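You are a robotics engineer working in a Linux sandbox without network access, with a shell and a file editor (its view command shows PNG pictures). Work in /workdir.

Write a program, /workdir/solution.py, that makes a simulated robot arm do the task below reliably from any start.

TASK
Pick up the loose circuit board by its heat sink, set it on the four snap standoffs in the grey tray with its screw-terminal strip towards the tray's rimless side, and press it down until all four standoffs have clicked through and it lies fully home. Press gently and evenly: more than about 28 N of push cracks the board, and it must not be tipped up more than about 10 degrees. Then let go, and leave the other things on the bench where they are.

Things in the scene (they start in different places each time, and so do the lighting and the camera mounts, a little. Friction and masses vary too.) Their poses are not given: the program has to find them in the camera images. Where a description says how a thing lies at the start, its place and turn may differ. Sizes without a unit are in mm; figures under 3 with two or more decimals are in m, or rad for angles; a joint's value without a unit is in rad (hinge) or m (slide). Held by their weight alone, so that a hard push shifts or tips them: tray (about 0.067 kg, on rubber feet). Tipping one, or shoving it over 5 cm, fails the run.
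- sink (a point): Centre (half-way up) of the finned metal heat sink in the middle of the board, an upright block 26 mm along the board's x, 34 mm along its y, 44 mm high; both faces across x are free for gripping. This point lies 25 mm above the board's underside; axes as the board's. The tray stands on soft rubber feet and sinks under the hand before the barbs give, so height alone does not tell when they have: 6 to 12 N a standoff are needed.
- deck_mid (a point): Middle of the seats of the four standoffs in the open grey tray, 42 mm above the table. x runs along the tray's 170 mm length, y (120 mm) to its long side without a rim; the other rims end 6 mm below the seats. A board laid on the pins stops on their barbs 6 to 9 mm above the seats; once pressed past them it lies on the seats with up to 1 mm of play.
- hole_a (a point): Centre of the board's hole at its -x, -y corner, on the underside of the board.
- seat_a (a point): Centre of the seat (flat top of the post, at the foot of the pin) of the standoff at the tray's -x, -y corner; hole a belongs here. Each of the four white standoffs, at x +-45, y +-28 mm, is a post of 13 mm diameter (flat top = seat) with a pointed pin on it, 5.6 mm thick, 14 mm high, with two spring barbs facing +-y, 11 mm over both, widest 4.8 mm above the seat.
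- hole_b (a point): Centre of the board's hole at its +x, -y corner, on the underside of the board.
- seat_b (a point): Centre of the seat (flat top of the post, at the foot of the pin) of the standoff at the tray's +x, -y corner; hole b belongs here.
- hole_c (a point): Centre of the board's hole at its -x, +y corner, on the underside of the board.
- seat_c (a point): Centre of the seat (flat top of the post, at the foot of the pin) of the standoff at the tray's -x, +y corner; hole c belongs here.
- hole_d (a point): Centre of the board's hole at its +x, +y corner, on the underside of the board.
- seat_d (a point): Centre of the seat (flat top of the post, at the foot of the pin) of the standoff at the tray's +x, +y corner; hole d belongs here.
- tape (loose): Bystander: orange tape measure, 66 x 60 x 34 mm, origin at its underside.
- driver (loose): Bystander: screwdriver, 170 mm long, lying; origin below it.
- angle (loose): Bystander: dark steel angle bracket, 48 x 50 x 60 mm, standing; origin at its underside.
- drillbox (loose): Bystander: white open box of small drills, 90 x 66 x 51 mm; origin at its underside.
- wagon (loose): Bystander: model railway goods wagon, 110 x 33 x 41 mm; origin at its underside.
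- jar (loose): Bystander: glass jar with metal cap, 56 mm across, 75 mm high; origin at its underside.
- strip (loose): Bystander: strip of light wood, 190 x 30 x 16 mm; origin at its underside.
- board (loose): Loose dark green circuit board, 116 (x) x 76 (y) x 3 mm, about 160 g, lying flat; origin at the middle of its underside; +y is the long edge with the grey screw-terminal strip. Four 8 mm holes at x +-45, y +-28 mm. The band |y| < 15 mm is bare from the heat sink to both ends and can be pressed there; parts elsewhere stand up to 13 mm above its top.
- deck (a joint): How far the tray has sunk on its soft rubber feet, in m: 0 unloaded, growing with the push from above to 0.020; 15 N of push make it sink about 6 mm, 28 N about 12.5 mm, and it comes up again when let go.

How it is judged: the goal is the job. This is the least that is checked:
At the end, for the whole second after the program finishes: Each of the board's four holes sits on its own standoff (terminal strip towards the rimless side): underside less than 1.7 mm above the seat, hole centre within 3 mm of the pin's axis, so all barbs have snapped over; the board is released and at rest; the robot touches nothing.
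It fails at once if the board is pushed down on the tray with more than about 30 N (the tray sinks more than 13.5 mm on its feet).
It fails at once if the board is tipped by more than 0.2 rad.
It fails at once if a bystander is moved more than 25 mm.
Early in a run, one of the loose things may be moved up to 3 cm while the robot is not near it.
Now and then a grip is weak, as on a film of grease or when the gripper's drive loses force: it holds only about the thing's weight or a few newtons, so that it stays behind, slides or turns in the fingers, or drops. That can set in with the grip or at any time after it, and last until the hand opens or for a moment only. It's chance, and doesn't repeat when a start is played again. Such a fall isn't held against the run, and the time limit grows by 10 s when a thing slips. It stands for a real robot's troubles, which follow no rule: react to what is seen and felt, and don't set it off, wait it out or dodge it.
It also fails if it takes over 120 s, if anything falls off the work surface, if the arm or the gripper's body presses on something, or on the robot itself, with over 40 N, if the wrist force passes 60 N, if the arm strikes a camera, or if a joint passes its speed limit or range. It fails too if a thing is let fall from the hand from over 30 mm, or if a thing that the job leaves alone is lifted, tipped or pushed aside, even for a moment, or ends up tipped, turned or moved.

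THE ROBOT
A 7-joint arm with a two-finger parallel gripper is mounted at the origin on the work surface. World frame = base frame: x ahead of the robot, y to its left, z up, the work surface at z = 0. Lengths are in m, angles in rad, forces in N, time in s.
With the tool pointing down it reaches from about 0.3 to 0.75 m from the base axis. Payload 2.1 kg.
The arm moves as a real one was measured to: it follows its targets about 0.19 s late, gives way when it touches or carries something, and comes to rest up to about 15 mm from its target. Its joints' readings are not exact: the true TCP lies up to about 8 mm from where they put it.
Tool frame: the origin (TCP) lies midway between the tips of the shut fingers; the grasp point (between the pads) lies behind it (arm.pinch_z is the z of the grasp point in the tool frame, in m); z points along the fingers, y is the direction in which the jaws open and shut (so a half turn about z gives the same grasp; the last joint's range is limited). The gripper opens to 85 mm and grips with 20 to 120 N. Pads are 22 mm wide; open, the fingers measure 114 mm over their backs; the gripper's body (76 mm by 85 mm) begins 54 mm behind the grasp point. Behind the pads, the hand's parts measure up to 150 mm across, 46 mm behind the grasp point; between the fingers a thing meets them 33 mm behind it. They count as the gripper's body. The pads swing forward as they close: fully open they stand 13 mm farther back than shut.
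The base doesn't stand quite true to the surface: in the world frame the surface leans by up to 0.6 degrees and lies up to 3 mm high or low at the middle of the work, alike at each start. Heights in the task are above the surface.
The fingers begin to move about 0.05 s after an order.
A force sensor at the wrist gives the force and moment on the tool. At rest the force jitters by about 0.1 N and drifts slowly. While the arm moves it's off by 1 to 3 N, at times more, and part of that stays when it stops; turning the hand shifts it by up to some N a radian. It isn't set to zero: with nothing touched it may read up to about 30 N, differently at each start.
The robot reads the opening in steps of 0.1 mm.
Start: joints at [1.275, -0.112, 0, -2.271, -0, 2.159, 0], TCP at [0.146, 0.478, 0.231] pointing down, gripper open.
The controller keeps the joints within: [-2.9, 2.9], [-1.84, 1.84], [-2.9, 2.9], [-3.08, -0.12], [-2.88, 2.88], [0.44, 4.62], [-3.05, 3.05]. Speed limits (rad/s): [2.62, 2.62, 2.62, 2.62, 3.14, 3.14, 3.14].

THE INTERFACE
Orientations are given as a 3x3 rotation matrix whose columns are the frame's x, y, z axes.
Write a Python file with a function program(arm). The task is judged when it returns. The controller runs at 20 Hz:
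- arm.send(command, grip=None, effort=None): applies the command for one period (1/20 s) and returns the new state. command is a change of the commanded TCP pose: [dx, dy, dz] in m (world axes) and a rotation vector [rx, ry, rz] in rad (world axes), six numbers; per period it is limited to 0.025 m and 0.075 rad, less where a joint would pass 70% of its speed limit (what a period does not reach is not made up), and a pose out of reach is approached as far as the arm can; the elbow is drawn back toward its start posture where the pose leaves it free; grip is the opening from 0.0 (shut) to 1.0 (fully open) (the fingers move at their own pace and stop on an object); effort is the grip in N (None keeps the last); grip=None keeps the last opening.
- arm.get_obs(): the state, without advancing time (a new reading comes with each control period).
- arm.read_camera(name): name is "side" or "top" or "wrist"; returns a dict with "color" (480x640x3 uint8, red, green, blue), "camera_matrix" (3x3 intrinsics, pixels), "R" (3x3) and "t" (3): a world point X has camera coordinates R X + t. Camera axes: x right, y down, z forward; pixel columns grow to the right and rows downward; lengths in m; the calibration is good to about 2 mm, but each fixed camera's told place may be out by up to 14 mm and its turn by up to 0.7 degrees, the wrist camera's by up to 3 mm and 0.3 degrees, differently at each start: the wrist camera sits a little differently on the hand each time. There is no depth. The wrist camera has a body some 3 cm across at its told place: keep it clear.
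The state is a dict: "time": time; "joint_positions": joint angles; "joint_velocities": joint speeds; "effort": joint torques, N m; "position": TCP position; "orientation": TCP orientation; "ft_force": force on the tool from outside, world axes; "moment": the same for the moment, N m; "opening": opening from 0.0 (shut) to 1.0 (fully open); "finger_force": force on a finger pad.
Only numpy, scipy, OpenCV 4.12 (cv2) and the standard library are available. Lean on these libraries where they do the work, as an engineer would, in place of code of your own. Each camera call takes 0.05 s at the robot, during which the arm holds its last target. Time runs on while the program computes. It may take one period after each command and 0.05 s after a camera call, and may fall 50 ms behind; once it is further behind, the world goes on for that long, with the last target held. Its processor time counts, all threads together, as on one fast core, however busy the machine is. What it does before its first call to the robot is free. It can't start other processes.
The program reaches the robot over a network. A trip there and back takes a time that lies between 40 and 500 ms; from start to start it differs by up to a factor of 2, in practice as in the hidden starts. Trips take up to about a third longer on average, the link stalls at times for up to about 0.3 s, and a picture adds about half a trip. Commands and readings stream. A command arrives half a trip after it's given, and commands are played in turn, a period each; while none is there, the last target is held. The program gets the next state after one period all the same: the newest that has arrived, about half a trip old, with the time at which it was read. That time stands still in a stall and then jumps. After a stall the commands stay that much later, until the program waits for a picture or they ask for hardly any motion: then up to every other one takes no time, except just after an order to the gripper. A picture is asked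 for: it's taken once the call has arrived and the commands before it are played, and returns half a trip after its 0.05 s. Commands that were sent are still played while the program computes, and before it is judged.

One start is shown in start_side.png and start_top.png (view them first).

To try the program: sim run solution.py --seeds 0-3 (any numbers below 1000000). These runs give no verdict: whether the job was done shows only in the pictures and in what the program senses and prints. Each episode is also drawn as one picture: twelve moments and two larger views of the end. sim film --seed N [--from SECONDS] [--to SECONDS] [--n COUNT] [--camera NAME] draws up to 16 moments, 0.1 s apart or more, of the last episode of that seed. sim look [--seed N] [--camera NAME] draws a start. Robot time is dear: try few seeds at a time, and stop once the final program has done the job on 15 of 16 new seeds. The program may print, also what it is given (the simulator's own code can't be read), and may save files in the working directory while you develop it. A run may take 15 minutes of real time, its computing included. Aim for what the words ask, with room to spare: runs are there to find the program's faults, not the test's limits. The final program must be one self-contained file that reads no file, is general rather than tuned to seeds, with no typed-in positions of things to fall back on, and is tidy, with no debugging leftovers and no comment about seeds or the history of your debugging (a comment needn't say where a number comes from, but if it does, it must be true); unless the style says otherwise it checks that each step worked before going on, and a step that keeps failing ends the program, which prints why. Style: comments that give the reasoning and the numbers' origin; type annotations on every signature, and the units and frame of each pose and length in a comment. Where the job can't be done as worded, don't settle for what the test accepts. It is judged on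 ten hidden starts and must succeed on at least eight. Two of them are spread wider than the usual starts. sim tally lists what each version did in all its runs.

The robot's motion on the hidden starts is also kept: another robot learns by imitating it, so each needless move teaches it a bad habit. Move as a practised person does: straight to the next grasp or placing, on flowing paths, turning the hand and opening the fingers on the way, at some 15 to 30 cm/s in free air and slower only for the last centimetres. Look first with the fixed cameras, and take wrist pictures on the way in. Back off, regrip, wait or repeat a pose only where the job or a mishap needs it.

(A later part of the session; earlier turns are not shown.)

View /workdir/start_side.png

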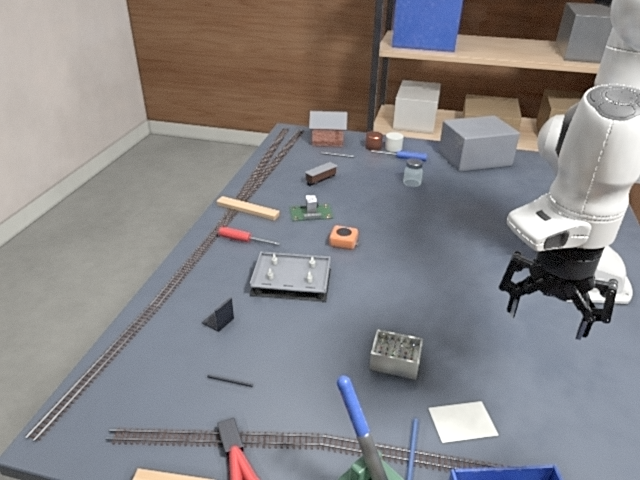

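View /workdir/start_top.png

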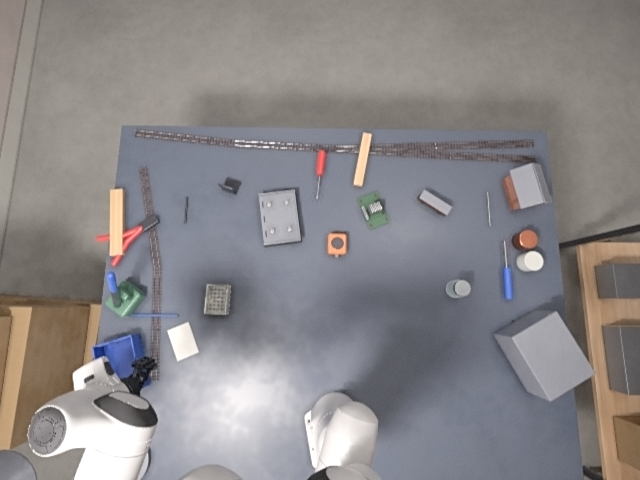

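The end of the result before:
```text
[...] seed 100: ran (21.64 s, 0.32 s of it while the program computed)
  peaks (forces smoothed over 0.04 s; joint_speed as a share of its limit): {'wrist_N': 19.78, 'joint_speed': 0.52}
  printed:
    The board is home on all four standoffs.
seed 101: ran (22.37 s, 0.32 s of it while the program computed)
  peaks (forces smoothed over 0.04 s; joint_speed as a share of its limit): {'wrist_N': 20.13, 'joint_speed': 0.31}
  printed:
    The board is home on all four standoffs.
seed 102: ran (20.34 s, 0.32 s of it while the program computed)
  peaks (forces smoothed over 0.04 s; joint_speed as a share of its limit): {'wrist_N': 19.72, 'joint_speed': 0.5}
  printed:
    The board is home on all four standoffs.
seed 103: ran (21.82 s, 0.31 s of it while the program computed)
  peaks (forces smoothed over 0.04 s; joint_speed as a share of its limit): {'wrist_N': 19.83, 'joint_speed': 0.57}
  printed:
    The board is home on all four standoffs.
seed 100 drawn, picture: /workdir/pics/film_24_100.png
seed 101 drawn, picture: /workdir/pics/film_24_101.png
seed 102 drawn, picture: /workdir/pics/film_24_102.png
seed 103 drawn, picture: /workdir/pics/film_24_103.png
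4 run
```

```bash
cd /workdir && md5sum solution.py && cat solution.py && sim run solution.py --seeds 104-107
```

```text
2574dd2ea49ad629e458dd947c2a1f7a  solution.py
"""Snap a circuit board onto the four standoffs of a tray.

The top camera finds board and tray roughly; the wrist camera measures each from close by, by
fitting their edges. The board is carried by its heat sink, lowered onto the pins and, in the
same grip, rocked home one end after the other, as all four barbs at once can need more than it
bears. A last picture checks the result.

Poses are 4x4 matrices in metres; "world" is the robot's base frame as the joint readings give it.
"""
from __future__ import annotations

from collections import deque
from typing import Any, Callable, Sequence

import cv2
import numpy as np
from scipy.spatial.transform import Rotation

Array = np.ndarray
Picture = dict[str, Any]  # what arm.read_camera returns

cv2.setNumThreads(1)  # the processor time of all threads counts


class Failure(Exception):
    """A step kept failing; the message says why."""


class Mishap(Exception):
    """The board is not where it was thought to be, and has to be looked for and gripped anew."""


# ---------------------------------------------------------------- geometry

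# Sizes from the task description (m), in the board's and the tray's own frames. The
# board's origin is the middle of its underside, the tray's the middle of the seats,
# so the job is done when the two frames coincide.
HOLES = np.array([[x, y, 0.0] for y in (-0.028, 0.028) for x in (-0.045, 0.045)])
HOLE_X = 0.045
BOARD_HALF = (0.058, 0.038)
BOARD_TOP = 0.003
SINK_WIDTH, SINK_HALF_Y, SINK_TOP = 0.026, 0.017, 0.047
TRAY_HALF = (0.085, 0.060)
SEAT_HEIGHT = 0.042  # above the table
RIM_Z = -0.006
PIN_HEIGHT = 0.014
POST_RADIUS = 0.0065
MAX_GAP = 0.085  # between the open jaws
# Sizes measured in wrist pictures (m, same frames).
FLOOR_Z, UNDERSIDE_Z = -0.014, -0.017  # of the tray's floor
RIM_WIDTH = 0.003
SLOT_XS, SLOT_Y, SLOT_HALF = (-0.05, 0.0, 0.05), 0.050, (0.011, 0.002)  # by the rimless side
RING_RADIUS = 0.0063  # outer edge of the copper round each hole
STRIP_Y, STRIP_TOP = 0.031, 0.013  # middle line of the terminal strip's top


def pose(position: Sequence[float] = (0, 0, 0), turn: Sequence[float] = (0, 0, 0)) -> Array:
    """4x4 pose from a position (m) and a rotation vector (rad), both in the parent frame."""
    result = np.eye(4)
    result[:3, :3] = Rotation.from_rotvec(turn).as_matrix()
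    result[:3, 3] = position
    return result


def moved(start: Array, step: Array) -> Array:
    """The pose shifted by step[:3] (m) and turned about its origin by step[3:] (rad), parent axes."""
    result = pose(start[:3, 3] + step[:3], step[3:])
    result[:3, :3] = result[:3, :3] @ start[:3, :3]
    return result


def difference(goal: Array, start: Array) -> Array:
    """The step (m, rad; parent axes) for which moved(start, step) is the goal."""
    turn = Rotation.from_matrix(goal[:3, :3] @ start[:3, :3].T).as_rotvec()
    return np.r_[goal[:3, 3] - start[:3, 3], turn]


def raised(frame: Array, height: float) -> Array:
    """The pose shifted by a height (m) along the parent's z."""
    return pose((0, 0, height)) @ frame


def place(frame: Array, points: Array) -> Array:
    """Points (m) given in a frame, expressed in that frame's parent."""
    return points @ frame[:3, :3].T + frame[:3, 3]


def yaw_of(frame: Array) -> float:
    """Heading (rad) of a frame's x axis about the parent's z."""
    return float(np.arctan2(frame[1, 0], frame[0, 0]))


def box(half_x: float, half_y: float, low: float, high: float) -> Array:
    """Corners (m) of a box centred on its frame's z axis."""
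    return np.array([[x, y, z] for x in (-half_x, half_x) for y in (-half_y, half_y)
                     for z in (low, high)])


HALF_TURN = pose(turn=(0, 0, np.pi))


# ------------------------------------------------------------------ vision
# A thing is a list of edge points, rows of (x, y, z in m; nx, ny) in its own frame. The
# unit normal points from the side that is brighter in the thing's feature image to the darker.

def rectangle(centre: Sequence[float], half: Sequence[float], spacing: float) -> Array:
    """Edge points round a level rectangle (m, in the thing's frame), normals outward."""
    rows = []
    for axis in (0, 1):
        count = max(1, round(2 * half[1 - axis] / spacing))
        for sign in (-1, 1):
            side = np.tile([*centre, 0.0, 0.0], (count, 1))
            side[:, axis] += sign * half[axis]
            side[:, 1 - axis] += half[1 - axis] * ((2 * np.arange(count) + 1) / count - 1)
            side[:, 3 + axis] = sign
            rows.append(side)
    return np.vstack(rows)


def circles(radius: float, z: float, count: int) -> Array:
    """Edge points of a circle (m) round each of the four holes or standoffs, normals outward."""
    angles = np.linspace(0, 2 * np.pi, count, endpoint=False)
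    out = np.c_[np.cos(angles), np.sin(angles)]
    return np.vstack([np.c_[hole[:2] + radius * out, np.full(count, z), out] for hole in HOLES])


def tray_outline() -> Array:
    """The rims' outer top edges and, on the rimless +y side, the floor's edge (tray frame)."""
    edges = rectangle((0, 0, RIM_Z), TRAY_HALF, 0.003)
    edges[edges[:, 4] > 0, 2] = FLOOR_Z
    return edges


INWARD = np.array([1, 1, 1, -1, -1])  # reverses the normals of a list of edge points
BOARD_OUTLINE = rectangle((0, 0, BOARD_TOP), BOARD_HALF, 0.003)
BOARD_EDGES = np.vstack([BOARD_OUTLINE, circles(RING_RADIUS, BOARD_TOP, 24) * INWARD])
SLOT_EDGES = np.vstack([rectangle((x, SLOT_Y, FLOOR_Z), SLOT_HALF, 0.002) for x in SLOT_XS]) * INWARD
RIM_EDGES = rectangle((0, 0, RIM_Z), np.subtract(TRAY_HALF, RIM_WIDTH), 0.003) * INWARD
TRAY_OUTLINE = tray_outline()
# From close by, the slots show, and a rim's top against its shaded inner face. The top camera
# cannot resolve these well, but sees the white posts, which a held board hides from the wrist.
TRAY_DETAILS = np.vstack([SLOT_EDGES, RIM_EDGES[RIM_EDGES[:, 4] >= 0]])
TRAY_EDGES_FAR = np.vstack([TRAY_OUTLINE, circles(POST_RADIUS, 0.0, 8)])


def project(picture: Picture, points: Array) -> Array:
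    """Pixels (column, row) of world points (m)."""
    rays = (points @ picture["R"].T + picture["t"]) @ picture["camera_matrix"].T
    return rays[..., :2] / rays[..., 2:]


def camera_pose(picture: Picture) -> Array:
    """The camera's pose (world, m) when the picture was taken."""
    result = np.eye(4)
    result[:3, :3] = picture["R"].T
    result[:3, 3] = -picture["R"].T @ picture["t"]
    return result


def sample(image: Array, pixels: Array) -> Array:
    """Interpolated values at an (n, m, 2) array of pixels; 0 outside the image."""
    return cv2.remap(image, pixels.astype(np.float32), None, cv2.INTER_LINEAR)


def greenness(picture: Picture) -> Array:
    """How green each pixel is: some 45 on the board, near 0 on everything grey, blue or red."""
    red, green, blue = cv2.split(picture["color"].astype(np.float32))
    return np.clip(2 * green - red - blue, -15, 70)


def brightness(picture: Picture) -> Array:
    """The green channel, in which the grey tray stands out best from the blue-grey table."""
    return picture["color"][..., 1].astype(np.float32)


def trayness(picture: Picture) -> Array:
    """Brightness mixed with hue: glare can make the table as bright as the tray, but not as green."""
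    return 0.5 * brightness(picture) + 2 * np.minimum(cv2.GaussianBlur(greenness(picture), (0, 0), 0.8), 15)


def free_view(picture: Picture, solids: Sequence[Array]) -> Array:
    """Image that is 1 except behind the given convex solids (corner points, world, m)."""
    mask = np.ones(picture["color"].shape[:2], np.float32)
    for corners in solids:
        cv2.fillConvexPoly(mask, cv2.convexHull(project(picture, corners).astype(np.int32)), 0)
    return mask


def search(picture: Picture, image: Array, free: Array, edges: Array, guesses: Sequence[Array],
           reach: Sequence[float], cell: float) -> tuple[Array, float]:
    """Slide the edges in their own plane round each guess; return the best pose and its score.

    Poses are in the world (m). reach is how far to slide along world x and y, and cell the
    step (m). The image is resampled onto the thing's plane, so that one correlation tries
    every shift. The score is the mean agreement of the image's gradient, from -1 to 1.
    """
    eye = camera_pose(picture)[:3, 3]
    margin = int(0.115 / cell)  # the tray's half diagonal, 0.104 m, and some parallax
    half = (np.array(reach) / cell).astype(int) + margin
    level = np.median(edges[:, 2])
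    best, plane, fields = (guesses[0], -1.0), None, None
    for guess in guesses:
        centre = guess[:3, 3] + [0, 0, level]
        if plane is None or not np.allclose(centre, plane):
            plane = centre
            grid = np.c_[[cell, 0, 0], [0, cell, 0], centre - np.r_[half * cell, 0]]
            to_pixels = picture["camera_matrix"] @ (picture["R"] @ grid + np.outer(picture["t"], [0, 0, 1]))
            pixels_per_cell = picture["camera_matrix"][0, 0] * cell / np.linalg.norm(eye - centre)
            smooth = cv2.GaussianBlur(image, (0, 0), 0.6 * pixels_per_cell)
            flat, seen = (cv2.warpPerspective(layer, to_pixels, tuple(2 * half + 1),
                                              flags=cv2.WARP_INVERSE_MAP | cv2.INTER_LINEAR)
                          for layer in (smooth, free))
            slopes = np.dstack([cv2.Sobel(flat, cv2.CV_32F, *axis, scale=1 / 8) for axis in ((1, 0), (0, 1))])
            # Saturating the slope keeps one strong foreign edge from outvoting a whole outline.
            weight = cv2.erode(seen, np.ones((3, 3))) / (np.linalg.norm(slopes, axis=2) + 4)
            fields = slopes * weight[..., None]
        points = place(guess, edges[:, :3])
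        points = eye + (points - eye) * (centre[2] - eye[2]) / (points[:, 2:] - eye[2])
        cells = np.clip(np.rint((points - centre)[:, :2] / cell).astype(int) + margin, 0, 2 * margin)
        template = np.zeros((2 * margin + 1, 2 * margin + 1, 2), np.float32)
        np.add.at(template, (cells[:, 1], cells[:, 0]), -edges[:, 3:] @ guess[:2, :2].T / len(edges))
        _, score, _, where = cv2.minMaxLoc(cv2.matchTemplate(fields, template, cv2.TM_CCORR))
        if score > best[1]:
            best = pose(np.r_[(np.array(where) + margin - half) * cell, 0]) @ guess, score
    return best


def refine(picture: Picture, image: Array, free: Array, edges: Array, start: Array,
           tilt_sigma: float) -> tuple[Array, float]:
    """Fit all six coordinates of a pose (world, m) to the edges seen in the picture.

    Each point looks along its normal for the nearest strong edge, over a range that shrinks
    from round to round. The tilt is held near the start's, within tilt_sigma (rad). Also
    returns the share of the visible points that end within 1.5 px of an edge.
    """
    image = cv2.GaussianBlur(image, (0, 0), 0.8)
    prior = 1 / np.array([0.05, 0.05, 0.05, tilt_sigma, tilt_sigma, 0.5])
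    current, share = start, 0.0
    for radius in (12, 8, 5, 4, 3, 3):  # px
        points = place(current, edges[:, :3])
        pixels = project(picture, points)
        along = np.c_[-edges[:, 4], edges[:, 3]] @ current[:3, :2].T
        tangent = project(picture, points + 1e-4 * along) - pixels
        # Seen from above, the outward normal is the tangent turned a quarter in the image.
        normal = np.c_[-tangent[:, 1], tangent[:, 0]] / np.linalg.norm(tangent, axis=1, keepdims=True)
        offsets = np.arange(-radius - 2, radius + 3)
        probes = pixels[:, None] + offsets[:, None] * normal[:, None]
        visible = sample(free, probes).min(axis=1) > 0.99
        values = sample(image, probes)
        fall = values[:, :-2] - values[:, 2:]
        peak = 1 + np.argmax(fall[:, 1:-1] * np.exp(-0.5 * (offsets[2:-2] / radius) ** 2), axis=1)
        before, top, after = (fall[np.arange(len(edges)), peak + shift] for shift in (-1, 0, 1))
        bend = np.maximum(2 * top - before - after, 1e-3)
        miss = offsets[peak + 1] + np.clip(0.5 * (after - before) / bend, -1, 1)  # px, by a parabola
        found = visible & (top > 6)  # grey levels over 2 px, above the sensor's noise
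        if found.sum() < 30:
            return start, 0.0
        share = float(np.mean((found & (np.abs(miss) < 1.5))[visible]))
        nudged = [project(picture, place(moved(current, 1e-5 * axis), edges[:, :3])) for axis in np.eye(6)]
        slope = np.sum((np.array(nudged) - pixels) * normal, axis=2).T / 1e-5
        step = np.zeros(6)
        for _ in range(5):  # reweighted least squares (Cauchy), against stray edges
            weight = found / np.sqrt(1 + ((miss - slope @ step) / (radius / 4)) ** 2)
            # Neighbouring points share their errors, so each counts as a 2 px measurement.
            rows = np.vstack([slope * weight[:, None] / 2, np.diag(prior)])
            wanted = np.r_[miss * weight / 2, prior * difference(start, current)]
            step = np.linalg.lstsq(rows, wanted, rcond=None)[0]
        current = moved(current, step)
    return current, share


def turned(guess: Array, yaws: Sequence[float], rises: Sequence[float] = (0.0,)) -> list[Array]:
    """The pose (world) at each extra height (m) and extra yaw (rad)."""
    return [moved(guess, np.array([0, 0, rise, 0, 0, yaw])) for rise in rises for yaw in yaws]


def values_at(picture: Picture, image: Array, frame: Array, xs: Sequence[float],
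              ys: Sequence[float], z: float) -> Array:
    """The image at a level grid of points (m) in a frame (world pose), a row for each y."""
    return sample(image, project(picture, place(frame, np.array([[[x, y, z] for x in xs] for y in ys]))))


def strip_side(picture: Picture, board: Array) -> Array:
    """The board's pose (world, m) from close by, turned by half if +y is not the terminal strip.

    Only the long edge nearer the camera is judged, as the heat sink and the fingers may hide
    the other. 3 mm outside the strip's middle line it is grey all along, while on the opposite
    edge that line passes outside the black parts, over green board.
    """
    near = board if (np.linalg.inv(board) @ camera_pose(picture))[1, 3] > 0 else board @ HALF_TURN
    green, light = (
        values_at(picture, image, near, np.linspace(-0.021, 0.021, 29), [STRIP_Y + 0.003], STRIP_TOP)
        / np.median(values_at(picture, image, near, [-0.05, -0.04, 0.04, 0.05], [0, 0.012], BOARD_TOP))
        for image in (greenness(picture), brightness(picture)))
    return near if np.mean((green < 0.5) & (light > 0.6)) > 0.65 else near @ HALF_TURN


def survey(picture: Picture, name: str, image: Array, edges: Array, height: float) -> list[Array]:
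    """A thing's two possible poses (world, m), a half turn apart, from the top camera.

    The arm's whole reach ahead of it is searched at the thing's height (m), and then the best
    match finely. With the camera's own error the result is good to some 3 cm.
    """
    free = free_view(picture, [])
    guesses = turned(pose((0.53, 0, height)), np.arange(0, np.pi, np.pi / 24))
< truncated lines 307-681 >
...ne picture, the errors of the arm and of the camera's mount drop out
        of where one lies against the other.
        """
        picture, tool, gripper = self.hand.look()
        guess = tool @ np.linalg.inv(self.grasp)
        board = find_board(picture, gripper, turned(guess, (-0.03, 0, 0.03)), 0.01)
        if board is None:  # it may have slid along the pads, or swung between them
            guesses = [raised(guess, rise) @ pose(turn=(swing, 0, 0))
                       for rise in np.linspace(-0.032, 0.016, 7) for swing in (-0.3, 0, 0.3)]
            board = find_board(picture, gripper, guesses, 0.035)
        if board is None:
            self.board = guess
            return False
        # The fingers cannot turn the board end for end, and may hide the strip.
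        self.board = board if board[:3, 0] @ guess[:3, 0] > 0 else board @ HALF_TURN
        self.grasp = np.linalg.inv(self.board) @ tool
        return self.update_tray(picture, gripper)

    def update_tray(self, picture: Picture, gripper: list[Array]) -> bool:
        """Measure the tray past the gripper's solids (world, m) and the board; tell if it was found."""
        # With the board in the way the tray's tilt shows poorly, so the fit starts from the table's.
        guess = moved(self.tray, np.r_[0, 0, 0, np.cross(self.tray[:3, 2], self.table[:3, 2])])
        if self.tray_is_rough:
            guess[2, 3] = self.table[2, 3] + SEAT_HEIGHT
        tray = find_tray(picture, gripper + board_solids(self.board), guess, self.tray_is_rough)
        if tray is not None:
            self.tray, self.tray_is_rough = tray, False
        return tray is not None

    # ---- fetching the board

    def choose_grasp(self) -> None:
        """Of the two grasps, take the quicker one that the last joint can bring to the tray."""
        def cost(grasp: Array) -> float:
            """Time (s) to the board and on to the tray, plus a penalty beyond the joint's range."""
            pick, put = self.board @ grasp, self.tray @ grasp
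            beyond = max(0.0, max(abs(last_joint(pick)), abs(last_joint(put))) - LAST_JOINT_RANGE)
            return 100 * beyond + travel_time(self.hand.wanted, pick, FAST) + travel_time(pick, put, FAST)

        self.grasp = min(GRASPS, key=cost)

    def approach(self) -> None:
        """Go above the board and measure it from close by, as it may have been moved meanwhile."""
        self.choose_grasp()
        self.hand.gap_order = OPEN_GAP
        self.hand.travel([(raised(self.board @ self.grasp, LOOK_HEIGHT), FAST)], ease=0.7)
        picture, _, gripper = self.hand.look()
        board = find_board(picture, gripper, turned(self.board, np.linspace(-0.18, 0.18, 7)), 0.075)
        if board is None:
            raise Mishap("the wrist camera does not show the board")
        if not self.table_is_measured:  # the board still lies flat on it
            self.table, self.table_is_measured = board, True
            self.tray = raised(self.tray, board[2, 3])
        self.board = strip_side(picture, board)
        self.choose_grasp()

    def look_around(self) -> None:
        """Find a lost board, at any turn, on the table or the tray near where it was last known."""
        hand, table = self.hand, self.table[2, 3]
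        self.let_go()
        clear = raised(hand.wanted, max(0.0, table + 0.11 - hand.wanted[2, 3]))  # fingers off the sink
        view = pose((*self.board[:2, 3], table + 0.18), (0, 0, yaw_of(clear))) @ POINTING_DOWN
        hand.travel([(clear, 0.2), (view, FAST)])
        picture, _, gripper = hand.look()
        guesses = turned(pose((*self.board[:2, 3], table)), np.arange(0, np.pi, np.pi / 32),
                         (0, 0.025, SEAT_HEIGHT + BARB_HEIGHT))
        board = find_board(picture, gripper, guesses, 0.15)
        if board is None:
            self.board = survey_board(hand.arm.read_camera("top"))
            return
        self.board = strip_side(picture, board)
        if np.linalg.norm(board[:2, 3] - self.tray[:2, 3]) < 0.15:  # the fall may have shifted the tray
            self.tray_is_rough = True
            self.update_tray(picture, gripper)

    def grip(self) -> None:
        """Come down along the heat sink and shut the jaws on it."""
        hand = self.hand
        self.grasp = self.meant_grasp()
        self.force_zero = hand.force

        def check_free() -> None:
            """Moving puts the sensor out by some 3 N; much more means a finger has met something."""
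            if np.linalg.norm(hand.force - self.force_zero) > 12:
                raise Mishap("the fingers met something on the way to the heat sink")

        legs = [(self.board @ self.grasp, 0.1)]
        if (np.linalg.inv(self.board) @ hand.wanted)[2, 3] > SINK_TOP:  # line up above the sink first
            legs.insert(0, (self.board @ raised(self.grasp, SINK_TOP), 0.15))
        hand.travel(legs, watch=check_free)
        hand.gap_order, hand.effort = 0.0, GRIP_FORCE
        if not hand.hold(2.0, until=lambda: hand.gap < SINK_WIDTH + 0.002):
            raise Mishap("the jaws did not shut to the heat sink's width")

    def carry(self) -> None:
        """Lift the board and swing it over the tray."""
        hand = self.hand
        above = self.tray @ raised(self.grasp, CARRY_HEIGHT)
        hand.load = CARRYING
        hand.travel([(raised(hand.wanted, above[2, 3] - hand.wanted[2, 3]), 0.2), (above, FAST)],
                    ease=0.7, watch=self.track_board)

    def track_board(self) -> None:
        """Check that the board is still held, and note where, in case it falls."""
        self.check_held()
        self.board = self.hand.tool @ np.linalg.inv(self.grasp)

    # ---- putting it on the pins

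    def set_down(self) -> None:
        """Line the holes up just above the pins, then lower the board until it rests on the barbs."""
        hand = self.hand
        for _ in range(8):
            found = self.observe()
            self.check_held()
            self.board = hand.wanted @ np.linalg.inv(self.grasp)  # the arm settles after the picture
            height = self.hole_offsets()[:, 2].min()
            legs = []
            if height < PIN_HEIGHT + 0.002:  # it has slid down in the fingers: off the pins first
                legs.append((raised(hand.wanted, HOVER_HEIGHT - height), 0.05))
            if not found:  # from higher up and farther on, the board hides less of the tray
                self.tray_is_rough = True
                legs.append((self.tray @ raised(self.grasp, 0.08) @ pose((0.04, 0, 0)), 0.15))
            elif self.side_miss() > 0.06:  # a long way or a turn, so stay above the bystanders
                legs.append((self.tray @ raised(self.grasp, CARRY_HEIGHT), 0.15))
            elif legs or self.side_miss() > 0.004 or height > HOVER_HEIGHT + 0.006:
                legs.append((self.tray @ raised(self.grasp, HOVER_HEIGHT), 0.08))
            elif self.lower():
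                return
            else:
                print("The pins did not enter the holes; lining up again.")
                self.push, hand.load, self.tray_is_rough = 0.0, CARRYING, True
                legs.append((self.tray @ raised(self.grasp, HOVER_HEIGHT), 0.05))
            hand.travel(legs, watch=self.track_board)
        raise Failure("the board's holes could not be brought onto the pins")

    def lower(self) -> bool:
        """Go down over the pins onto the barbs; tell whether the pins entered the holes."""
        # The sensor is zeroed here, with the hand all but still and turned as for the press.
        self.force_zero = self.hand.force + [0, 0, BOARD_WEIGHT]
        miss = np.zeros(2)  # m, tray axes: where the board was just before it could touch a pin

        def watch() -> None:
            """Check the grip, and keep the sideways miss while the board is still clear of the pins."""
            self.track_board()
            offset = self.hole_offsets().mean(axis=0)
            if offset[2] > PIN_HEIGHT + 0.002:
                miss[:] = offset[:2]

        # The last millimetres sideways are made before the pins' tips are reached.
        legs = [(self.tray @ self.aim @ raised(self.grasp, PIN_HEIGHT + 0.005), 0.015),
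                (self.tray @ self.aim @ raised(self.grasp, BARB_HEIGHT), 0.025)]
        self.hand.travel(legs, ease=0.3, watch=watch)
        self.ends, self.push, self.lever = {-1: BARB_HEIGHT, 1: BARB_HEIGHT}, 0.0, 0.0
        for _ in range(round(2 * FEEDBACK_DELAY / PERIOD)):
            self.push = toward(self.push, 5.0, 8.0)  # enough for the pins' points to guide the holes
            self.lean()
            watch()
            if max(self.felt_height(end) for end in self.ends) < ENTERED_HEIGHT:
                return True
        self.aim = pose((*np.clip(self.aim[:2, 3] - miss, -0.004, 0.004), 0))
        return False

    # ---- pressing it home

    def lean(self) -> None:
        """Spend one period holding the board as self.ends asks, with self.push at self.lever."""
        low, high = self.ends[-1], self.ends[1]
        board = pose((0, 0, (low + high) / 2 - sag(self.push)), (0, (low - high) / (2 * HOLE_X), 0))
        tool = self.tray @ self.aim @ board @ self.grasp
        force = -self.push * self.tray[:3, 2]
        arm = place(self.tray, np.array([self.lever, 0, 0])) - tool[:3, 3]
        self.hand.load = CARRYING + np.r_[force, np.cross(arm, force)]
        self.hand.step(tool)
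        self.check_held()

    def press(self, first: int) -> None:
        """Rock the board home, beginning with its -x or +x end (first is -1 or 1).

        All four standoffs at once may need 48 N, which would crack the board; two need 24 N
        at most. The board's tilt in between is about 0.1 rad, half of what is allowed.
        """
        if self.ends[-first] < HOME_HEIGHT:
            first = -first
        if self.ends[first] < HOME_HEIGHT or self.press_end(first, other_is_home=False):
            self.press_end(-first, other_is_home=True)

    def press_end(self, end: int, other_is_home: bool) -> bool:
        """Raise the push over the -x or +x standoffs (end is -1 or 1); tell whether they clicked.

        The tray's sinking is taken out of the felt height, so a click shows as its fall to the seats.
        """
        # The push rises quickly to a base (N) and slowly from there. For the first end, that is
        # just under the 12 N that the softest barbs need. The second is levered against the first:
        # with 19 N, even 24 N on its barbs acts within 0.08 m of the middle and cannot tip the tray.
        base = 19.0 if other_is_home else 11.0
        pushes = deque([self.push], maxlen=round(FEEDBACK_DELAY / PERIOD))
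        low_readings, read_at = 0, self.hand.state["time"]
        for _ in range(round(7.0 / PERIOD)):
            self.lever = toward(self.lever, end * (HOLE_X - 0.002), 0.15)
            if other_is_home:  # lead the board by 2.5 mm at most, which bounds the hand's moment
                rise = self.felt_height(end) - self.felt_height(-end)
                self.ends[end] = toward(self.ends[end], np.clip(rise - 0.0025, 0, self.ends[end]), 0.007)
            else:  # the other end is lifted just off its barbs
                self.ends[end] = toward(self.ends[end], 0.0, 0.007)
                self.ends[-end] = toward(self.ends[-end], BARB_HEIGHT + 0.001, 0.003)
            if self.hand.state["time"] > read_at:  # no more push while the link stalls
                read_at = self.hand.state["time"]
                # Readings are late, so what was added during the delay counts as felt already.
                headroom = MAX_PUSH - self.felt_push() - max(0.0, self.push - pushes[0])
                self.push = toward(self.push, min(self.push + headroom, MAX_PUSH + 1),
                                   9.0 if self.push < base else 2.0 if other_is_home else 4.0)
            pushes.append(self.push)
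            self.lean()
            if min(self.felt_height(end), self.felt_height(-end)) < -0.004:
                return False  # lower than the seats allow: the fingers are sliding down the sink
            low_readings = low_readings + 1 if self.felt_height(end) < HOME_HEIGHT else 0
            if low_readings >= 3 and self.ends[end] < 1e-4:
                return True
        return False

    def let_go(self) -> None:
        """From the next period on, open the jaws and neither carry nor push."""
        self.push, self.lever = 0.0, 0.0
        self.hand.gap_order, self.hand.load = OPEN_GAP, np.zeros(6)

    def withdraw(self) -> None:
        """Take the open hand straight up, clear of the board."""
        self.let_go()
        self.hand.travel([(raised(self.hand.wanted, LOOK_HEIGHT), 0.2)])

    def release(self) -> None:
        """Let the tray come up, open the jaws, and look at how the board lies."""
        while self.push > BOARD_WEIGHT + 0.01:
            self.lever *= 0.8
            # Fingers that have slid down must stay down, or they would lift the board and the tray.
            for end in self.ends:
                self.ends[end] = min(self.ends[end], self.felt_height(end) + 0.0015)
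            self.push = toward(self.push, BOARD_WEIGHT, 30.0)
            self.lean()
        self.let_go()
        self.hand.hold(0.4)  # the jaws take about this long to open
        if not self.observe():
            raise Mishap("the board and the tray cannot be made out after letting go")


def program(arm: Any) -> None:
    """Find the board and the tray, and snap the one onto the other."""
    try:
        hand = Hand(arm)
        picture = arm.read_camera("top")
        Job(hand, survey_board(picture), survey_tray(picture)).run()
        print("The board is home on all four standoffs.")
    except Failure as failure:
        print(f"Stopped: {failure}.")
seed 104: ran (18.83 s, 0.32 s of it while the program computed)
  peaks (forces smoothed over 0.04 s; joint_speed as a share of its limit): {'wrist_N': 18.44, 'joint_speed': 0.39}
  printed:
    The board is home on all four standoffs.
seed 105: ran (22.47 s, 0.32 s of it while the program computed)
  peaks (forces smoothed over 0.04 s; joint_speed as a share of its limit): {'wrist_N': 19.82, 'joint_speed': 0.39}
  printed:
    The board is home on all four standoffs.
seed 106: ran (24.17 s, 0.36 s of it while the program computed)
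  peaks (forces smoothed over 0.04 s; joint_speed as a share of its limit): {'wrist_N': 20.92, 'joint_speed': 0.48}
  printed:
    The board is home on all four standoffs.
seed 107: ran (18.54 s, 0.65 s of it while the program computed)
  peaks (forces smoothed over 0.04 s; joint_speed as a share of its limit): {'wrist_N': 18.3, 'joint_speed': 0.37}
  printed:
    The board is home on all four standoffs.
seed 104 drawn, picture: /workdir/pics/film_28_104.png
seed 105 drawn, picture: /workdir/pics/film_28_105.png
seed 106 drawn, picture: /workdir/pics/film_28_106.png
seed 107 drawn, picture: /workdir/pics/film_28_107.png
4 run
```

```bash
cd /workdir && sed -n 305,685p solution.py
```

View /workdir/pics/film_28_106.png

```text
    guesses = turned(pose((0.53, 0, height)), np.arange(0, np.pi, np.pi / 24))
    rough, score = search(picture, image, free, edges, guesses, (0.25, 0.48), 0.004)
    if score < 0.25:  # true matches score about 0.6
        raise Failure(f"the top camera does not show the {name}")
    guesses = turned(rough, np.linspace(-0.1, 0.1, 7))
    fine, _ = search(picture, image, free, edges, guesses, (0.008, 0.008), 0.0015)
    return [fine, fine @ HALF_TURN]


def survey_board(picture: Picture) -> Array:
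    """The board's rough pose (world, m) in the top camera's picture."""
    blue = picture["color"][..., 2].astype(np.float32)

    def strip_evidence(board: Array) -> float:
        """For a pose (world, m): the strip's ends hold more blue than green board or black parts."""
        return values_at(picture, blue, board, [-0.021, -0.018, 0.018, 0.021], [STRIP_Y], STRIP_TOP).mean()

    return max(survey(picture, "board", greenness(picture), BOARD_OUTLINE, 0.0), key=strip_evidence)


def survey_tray(picture: Picture) -> Array:
    """The tray's rough pose (world, m) in the top camera's picture."""
    light = brightness(picture)

    def slot_evidence(tray: Array) -> float:
        """For a pose (world, m): slots differ from the floor between them; a rim is alike all along."""
        ys = SLOT_Y + np.linspace(-0.004, 0.004, 9)
        slots, gaps = (
            values_at(picture, light, tray, np.add.outer(xs, [-0.005, 0, 0.005]).ravel(), ys, FLOOR_Z)
            for xs in (SLOT_XS, (-0.025, 0.025)))
        return np.abs(gaps.mean(axis=1) - slots.mean(axis=1)).max()

    return max(survey(picture, "tray", trayness(picture), TRAY_EDGES_FAR, SEAT_HEIGHT), key=slot_evidence)


def gripper_solids(tool: Array, gap: float) -> list[Array]:
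    """Boxes (corners, world, m) round the fingers and their links, at a tool pose and jaw gap (m)."""
    back = 0.013 * (gap / MAX_GAP) ** 2  # the pads swing back as they open
    fingers = [box(0.0125, 0.007, -0.045, 0.002) + [0, side * (gap / 2 + 0.006), -back] for side in (-1, 1)]
    links = box(0.019, 0.08, -0.09, -0.042 - back)
    return [place(tool, solid) for solid in (*fingers, links)]


def board_solids(board: Array) -> list[Array]:
    """Boxes (corners, world, m) round the heat sink, the strip and the plate, 1 mm oversize."""
    return [place(board, solid) for solid in (
        box(SINK_WIDTH / 2 + 0.001, SINK_HALF_Y + 0.001, BOARD_TOP, SINK_TOP),
        box(0.026, 0.006, BOARD_TOP, STRIP_TOP) + [0, STRIP_Y, 0],
        box(*np.add(BOARD_HALF, 0.001), 0, BOARD_TOP))]


def find_board(picture: Picture, gripper: list[Array], guesses: list[Array], reach: float) -> Array | None:
    """The board's pose (world, m) but for a half turn, within reach (m) of a guess, or None."""
    image = greenness(picture)
    board, _ = search(picture, image, free_view(picture, gripper), BOARD_EDGES, guesses,
                      (reach, reach), 0.002 if reach < 0.1 else 0.003)
    for _ in range(2):  # the second round starts from the board's true tilt
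        free = free_view(picture, gripper + board_solids(board)[:1])
        board, share = refine(picture, image, free, BOARD_EDGES, board, tilt_sigma=0.2)
    return board if share > 0.7 else None  # true fits reach 0.8 to 1


def find_tray(picture: Picture, solids: list[Array], guess: Array, rough: bool) -> Array | None:
    """The tray's pose (world, m) in a wrist picture, or None; a rough guess may be 5 cm out."""
    free, light = free_view(picture, solids), brightness(picture)

    def fit(start: Array) -> tuple[Array, float]:
        """Refine a pose (world, m). Of a wall facing the camera, the light shows the top or the foot."""
        eye = (np.linalg.inv(start) @ camera_pose(picture))[:2, 3]
        feet = TRAY_OUTLINE.copy()
        feet[np.sum((eye - feet[:, :2]) * feet[:, 3:], axis=1) > 0, 2] = UNDERSIDE_Z
        return max((refine(picture, light, free, np.vstack([outline, TRAY_DETAILS]), start, tilt_sigma=0.02)
                    for outline in (TRAY_OUTLINE, feet)), key=lambda fitted: fitted[1])

    def best_fit(start: Array) -> tuple[Array, float]:
        """Search and fit at several heights round a start (world, m), and keep the best match.

        The shadow at the foot of a rim looks like the edge of a tray that lies a centimetre
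        lower. Such a fit matches fewer edges, and is also marked down for its height.
        """
        image, edges = trayness(picture), np.vstack([TRAY_OUTLINE, TRAY_DETAILS])
        fits = [fit(search(picture, image, free, edges, turned(start, np.linspace(-0.075, 0.075, 7), [rise]),
                           (0.055, 0.055), 0.0015)[0])
                for rise in (-0.003, 0.001, 0.005)]
        return max(fits, key=lambda fitted: fitted[1] - 0.1 * ((fitted[0][2, 3] - start[2, 3]) / 0.01) ** 2)

    if not rough:
        tray, share = fit(guess)
        if share > 0.92:  # one wrong rim would cost about 0.12
            return tray
    tray, share = best_fit(guess)
    if rough and share < 0.8:  # the guess may have the rimless side the wrong way round
        other, other_share = best_fit(guess @ HALF_TURN)
        if other_share > max(0.85, share + 0.2):
            tray, share = other, other_share
    return tray if share > 0.5 else None


# ------------------------------------------------------------------ the arm

PERIOD = 0.05  # s
# Modified Denavit-Hartenberg rows (a in m, d in m, alpha in rad) of a Franka arm. With the
# TCP 0.2804 m along the last axis they reproduce the reported TCP pose.
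LINKS = [(0, 0.333, 0), (0, 0, -np.pi / 2), (0, 0.316, np.pi / 2), (0.0825, 0, np.pi / 2),
         (-0.0825, 0.384, -np.pi / 2), (0, 0, np.pi / 2), (0.088, 0, np.pi / 2)]
FLANGE_Z, TCP_Z = 0.107, 0.2804  # m along the last axis
# The arm acts like springs at the joints and at the flange, with dry friction in
# the joints. These values reproduce logged slow moves to about a millimetre.
JOINT_SPRING = np.array([40, 30, 50, 25, 35, 25, 10])  # N m / rad
FLANGE_SPRING = np.repeat([400, 15], 3)  # N / m, N m / rad
FRICTION = np.array([0.75, 0.97, 0.65, 0.54, 0.94, 0.72, 0.29])  # N m
BIAS = np.array([-0.21, 0.90, 0.40, -0.54, -0.20, -0.10, 0.02])  # N m, steady
EXTRA_WEIGHT = 0.7  # N at the flange, which the controller does not hold up
ELBOW_PULL = 0.03 * np.array([0, 1, 1, 1, 1, 1, 0])  # per period, towards the start posture
LAST_JOINT_RANGE = 2.8  # rad; 3.05 less room for the elbow's swing


def jacobians(joints: Array) -> tuple[Array, Array, Array]:
    """TCP pose (world, m) and the 6x7 Jacobians of the TCP and the flange, at joint angles (rad)."""
    frame, axes, origins = np.eye(4), np.zeros((7, 3)), np.zeros((7, 3))
    for index, ((a, d, alpha), angle) in enumerate(zip(LINKS, joints)):
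        ca, sa, c, s = np.cos(alpha), np.sin(alpha), np.cos(angle), np.sin(angle)
        frame = frame @ np.array([[c, -s, 0, a], [s * ca, c * ca, -sa, -sa * d],
                                  [s * sa, c * sa, ca, ca * d], [0, 0, 0, 1]])
        axes[index], origins[index] = frame[:3, 2], frame[:3, 3]
    at_tcp, at_flange = (np.r_[np.cross(axes, origins[6] + z * axes[6] - origins).T, axes.T]
                         for z in (TCP_Z, FLANGE_Z))
    frame[:3, 3] += TCP_Z * axes[6]
    return frame, at_tcp, at_flange


def last_joint(tool: Array) -> float:
    """About the last joint's angle (rad) at a tool pose (world) that points down."""
    return float((np.arctan2(tool[1, 3], tool[0, 3]) - yaw_of(tool) + np.pi) % (2 * np.pi) - np.pi)


POINTING_DOWN = pose(turn=(np.pi, 0, 0))


def path_coordinates(tool: Array) -> Array:
    """A tool pose as position (world, m), tilt (rotation vector, rad) and yaw (rad).

    The yaw is unwrapped as the last joint is, so that a straight line between two sets of
    coordinates turns the hand the way round that the joint allows.
    """
    yaw = np.arctan2(tool[1, 3], tool[0, 3]) - last_joint(tool)
    return np.r_[difference(tool, pose(turn=(0, 0, yaw)) @ POINTING_DOWN), yaw]


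def path_pose(coordinates: Array) -> Array:
    """The tool pose (world, m) for a set of path coordinates."""
    return moved(pose(turn=(0, 0, coordinates[6])) @ POINTING_DOWN, coordinates[:6])


def travel_time(start: Array, goal: Array, speed: float) -> float:
    """Time (s) between two tool poses (world) at a speed (m/s), or longer if the turn needs it."""
    step = path_coordinates(goal) - path_coordinates(start)
    # The controller passes 1.5 rad/s for the hand and 2.2 rad/s for the last joint.
    return max(np.linalg.norm(step[:3]) / speed, np.linalg.norm(step[3:]) / 1.3,
               abs(last_joint(goal) - last_joint(start)) / 1.7, PERIOD)


class Hand:
    """Drives the TCP along wanted poses, aiming beside them by what friction and load take up."""

    def __init__(self, arm: Any) -> None:
        self.arm = arm
        self.state = arm.get_obs()
        self.wanted = self.tool  # pose (world, m) where the TCP should be
        self.target = self.tool  # pose (world, m) that the controller has been sent
        self.posture = self.state["joint_positions"].copy()  # rad
        self.joints = self.posture.copy()  # rad, for the wanted pose
        self.sliding = np.zeros(7)  # which way each joint last moved, -1 to 1
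        self.load = np.zeros(6)  # N, N m (world axes) that the TCP is to exert
        self.gap_order, self.effort = MAX_GAP, 40.0  # m, N
        # A picture's pose is that of its moment. Taken at rest, it gives the camera's mount.
        self.tool_in_camera = np.linalg.inv(camera_pose(arm.read_camera("wrist"))) @ self.tool

    @property
    def tool(self) -> Array:
        """The newest reading of the TCP's pose (world, m)."""
        result = pose(self.state["position"])
        result[:3, :3] = self.state["orientation"]
        return result

    @property
    def gap(self) -> float:
        """The newest reading of the gap between the jaws (m)."""
        return self.state["opening"] * MAX_GAP

    @property
    def force(self) -> Array:
        """The newest reading of the force on the tool (N, world axes), with the sensor's offset."""
        return self.state["ft_force"]

    def step(self, wanted: Array) -> None:
        """Spend one period going to a wanted TCP pose (world, m) close to the last."""
        self.wanted = wanted
        reached, at_tcp, at_flange = jacobians(self.joints)
        inverse = np.linalg.pinv(at_tcp)
        pull = ELBOW_PULL * (self.posture - self.joints)
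        change = pull + inverse @ (difference(wanted, reached) - at_tcp @ pull)
        self.joints = self.joints + change
        # Friction is taken to reverse over 2 mrad of travel, and in no less than four periods.
        self.sliding = np.clip(self.sliding + np.clip(change / 0.001, -0.5, 0.5), -1, 1)
        spring = np.diag(JOINT_SPRING) + at_flange.T * FLANGE_SPRING @ at_flange
        torque = FRICTION * self.sliding - BIAS + EXTRA_WEIGHT * at_flange[2] + at_tcp.T @ self.load
        command = difference(moved(wanted, at_tcp @ np.linalg.solve(spring, torque)), self.target)
        # Kept just inside the controller's limits, so that self.target stays true.
        command /= max(1, np.linalg.norm(command[:3]) / 0.024, np.linalg.norm(command[3:]) / 0.073)
        self.target = moved(self.target, command)
        self.state = self.arm.send(command, grip=self.gap_order / MAX_GAP, effort=self.effort)

    def travel(self, legs: Sequence[tuple[Array, float]], ease: float = 0.5,
               watch: Callable[[], None] = lambda: None) -> None:
        """Pass through legs of (TCP pose in the world, speed in m/s) and stop at the last.

        The straight legs are smoothed over the time ease (s), which rounds the start, the
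        corners and the stop. watch is called after every period.
        """
        rows, start = [path_coordinates(self.wanted)[None]], self.wanted
        for goal, speed in legs:
            count = int(np.ceil(travel_time(start, goal, speed) / PERIOD))
            rows.append(np.linspace(rows[-1][-1], path_coordinates(goal), count + 1)[1:])
            start = goal
        window = np.hanning(round(ease / PERIOD) + 2)[1:-1]
        padded = np.pad(np.vstack(rows), ((len(window) - 2, len(window) - 1), (0, 0)), mode="edge")
        for coordinates in np.apply_along_axis(np.convolve, 0, padded, window / window.sum(), "valid"):
            self.step(path_pose(coordinates))
            watch()

    def hold(self, limit: float, until: Callable[[], bool] = lambda: False) -> bool:
        """Stay put for limit (s), or until a condition holds; tell whether it did."""
        for _ in range(round(limit / PERIOD)):
            self.step(self.wanted)
            if until():
                return True
        return False

    def look(self) -> tuple[Picture, Array, list[Array]]:
        """A wrist picture, with the TCP's pose and the gripper's solids (world, m) at that moment."""
        picture = self.arm.read_camera("wrist")
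        self.state = self.arm.get_obs()
        tool = camera_pose(picture) @ self.tool_in_camera
        return picture, tool, gripper_solids(tool, self.gap)


# ------------------------------------------------------------------ the job

# The two TCP poses (board frame, m) that put the jaws on the heat sink's faces across x. The
# tips stay 8 mm above the board, so that nearly the whole pad bears the rocking moment.
GRASPS = [pose((0, 0, BOARD_TOP + 0.008), (0, 0, yaw)) @ POINTING_DOWN for yaw in (np.pi / 2, -np.pi / 2)]
OPEN_GAP = 0.056  # m: 15 mm clear on each side, with the fingers' backs still over the board
GRIP_FORCE = 100.0  # N: rocking takes some 1.5 N m, or 60 N of friction on pads 26 mm apart
BOARD_WEIGHT = 1.6  # N
CARRYING = np.array([0, 0, BOARD_WEIGHT, 0, 0, 0])  # N, N m (world axes): the load with the board aloft
FAST = 0.3  # m/s, in free air
LOOK_HEIGHT = 0.08  # m above the grasp: the fingertips clear the tallest bystander, 75 mm
CARRY_HEIGHT = 0.045  # m above the seats: the board is 87 mm above the table and clears it too
HOVER_HEIGHT = PIN_HEIGHT + 0.008  # m above the seats, for the last picture
BARB_HEIGHT = 0.007  # m above the seats, about where the board stops on the barbs
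ENTERED_HEIGHT = 0.0105  # m: between the barbs (9 mm at most) and the pins' tips (14 mm)
HOME_HEIGHT = 0.0017  # m: the task's limit for a hole that is home
MAX_PUSH = 25.0  # N: two standoffs need up to 24 N, and the board cracks at about 28 N
FEEDBACK_DELAY = 1.0  # s from a command to a reading of its effect: slowest trip plus the arm's lag
ATTEMPTS = 4


def sag(push: float) -> float:
    """How far (m) the tray sinks under a push (N): the line through 6 mm at 15 N, 12.5 mm at 28 N."""
    return max(0.0, (push - 3) / 2000)


def toward(value: float, goal: float, rate: float) -> float:
    """A value after one period of moving towards a goal at a rate (its unit per s)."""
    return value + float(np.clip(goal - value, -rate * PERIOD, rate * PERIOD))


class Job:
    """What is known of the scene, and the steps of the job."""

    def __init__(self, hand: Hand, board: Array, tray: Array) -> None:
        self.hand = hand
        self.board, self.tray = board, tray  # poses (world, m), the tray's when unloaded
        self.tray_is_rough = True  # not yet measured with the wrist camera
        self.table = np.eye(4)  # pose (world, m) of a piece of the table, for its height and lean
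        self.table_is_measured = False
        self.grasp = GRASPS[0]  # TCP pose (board frame, m)
        self.force_zero = hand.force  # N, world axes: the reading with an empty hand
        self.aim = np.eye(4)  # shift (tray frame, m) against the arm's miss, after a failed entry
        # What is asked for while pressing: the heights (m) of the board's -x and +x holes above
        # their seats, the push (N), and where it acts (m along the tray's x).
        self.ends = {-1: BARB_HEIGHT, 1: BARB_HEIGHT}
        self.push, self.lever = 0.0, 0.0

    def run(self) -> None:
        """Do the job; after a mishap, take it up again from wherever the board then lies."""
        trouble = ""
        lost = False
        for attempt in range(ATTEMPTS):
            try:
                if lost:
                    self.look_around()
                if lost or attempt == 0:
                    self.approach()
                lost = False
                self.grip()
                if self.on_pins():
                    self.observe()
                    self.ends = dict(zip((-1, 1), np.clip(self.end_heights(), 0, BARB_HEIGHT)))
                else:
                    self.carry()
                    self.set_down()
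                if self.grip_is_true():  # else the board is let go on the pins and gripped afresh
                    self.press(first=(-1) ** attempt)
                self.release()
                if self.is_home():
                    self.withdraw()
                    return
                trouble = "the board is not home"
            except Mishap as mishap:
                trouble, lost = str(mishap), True
            print(f"Attempt {attempt + 1}: {trouble}.")
        self.withdraw()
        raise Failure(f"{trouble}, after {ATTEMPTS} attempts")

    # ---- what is seen and felt

    def hole_offsets(self) -> Array:
        """Each hole's offset from its seat (m, tray axes) as last seen, in the order of HOLES."""
        return place(np.linalg.inv(self.tray) @ self.board, HOLES) - HOLES

    def end_heights(self) -> Array:
        """Mean heights (m) of the -x and of the +x holes above their seats, as last seen."""
        return self.hole_offsets()[:, 2].reshape(2, 2).mean(axis=0)

    def side_miss(self) -> float:
        """The largest sideways distance (m) of a hole from its pin, as last seen."""
        return float(np.linalg.norm(self.hole_offsets()[:, :2], axis=1).max())

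    def on_pins(self) -> bool:
        """Whether the pins were last seen to be in the holes."""
        return self.side_miss() < 0.004 and self.hole_offsets()[:, 2].min() < ENTERED_HEIGHT

    def is_home(self) -> bool:
        """Whether both ends were last seen home; one hole's height is good to about 1 mm only."""
        return (self.on_pins() and self.end_heights().max() < HOME_HEIGHT
                and self.hole_offsets()[:, 2].max() < HOME_HEIGHT + 0.001)

    def meant_grasp(self) -> Array:
        """The one of GRASPS (board frame, m) that the hand's present grasp is nearest to."""
        return min(GRASPS, key=lambda grasp: np.linalg.norm(difference(grasp, self.grasp)[3:]))

    def grip_is_true(self) -> bool:
        """Whether the pads still cover enough of the heat sink to rock the board by it."""
        slid = difference(self.grasp, self.meant_grasp())
        return np.linalg.norm(slid[:3]) < 0.008 and np.linalg.norm(slid[3:]) < 0.15

    def felt_push(self) -> float:
        """The force (N) between the board and the tray, the board's weight included."""
        return float((self.hand.force - self.force_zero) @ self.tray[:3, 2]) + BOARD_WEIGHT

    def felt_height(self, end: int) -> float:
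        """Height (m) of the holes at the -x or +x end (-1, 1) above their sunken seats."""
        board = np.linalg.inv(self.tray) @ self.hand.tool @ np.linalg.inv(self.grasp)
        return float(place(board, np.array([end * HOLE_X, 0, 0]))[2]) + sag(self.felt_push())

    def check_held(self) -> None:
        """Jaws that shut well past the heat sink's width have lost it."""
        if self.hand.gap < SINK_WIDTH - 0.007:
            raise Mishap("the board is not in the fingers")

    def observe(self) -> bool:
        """Measure the board at the hand and the tray below it; tell whether both were found.

        As they come from one picture, the errors of the arm and of the camera's mount drop out
        of where one lies against the other.
        """
        picture, tool, gripper = self.hand.look()
        guess = tool @ np.linalg.inv(self.grasp)
        board = find_board(picture, gripper, turned(guess, (-0.03, 0, 0.03)), 0.01)
```

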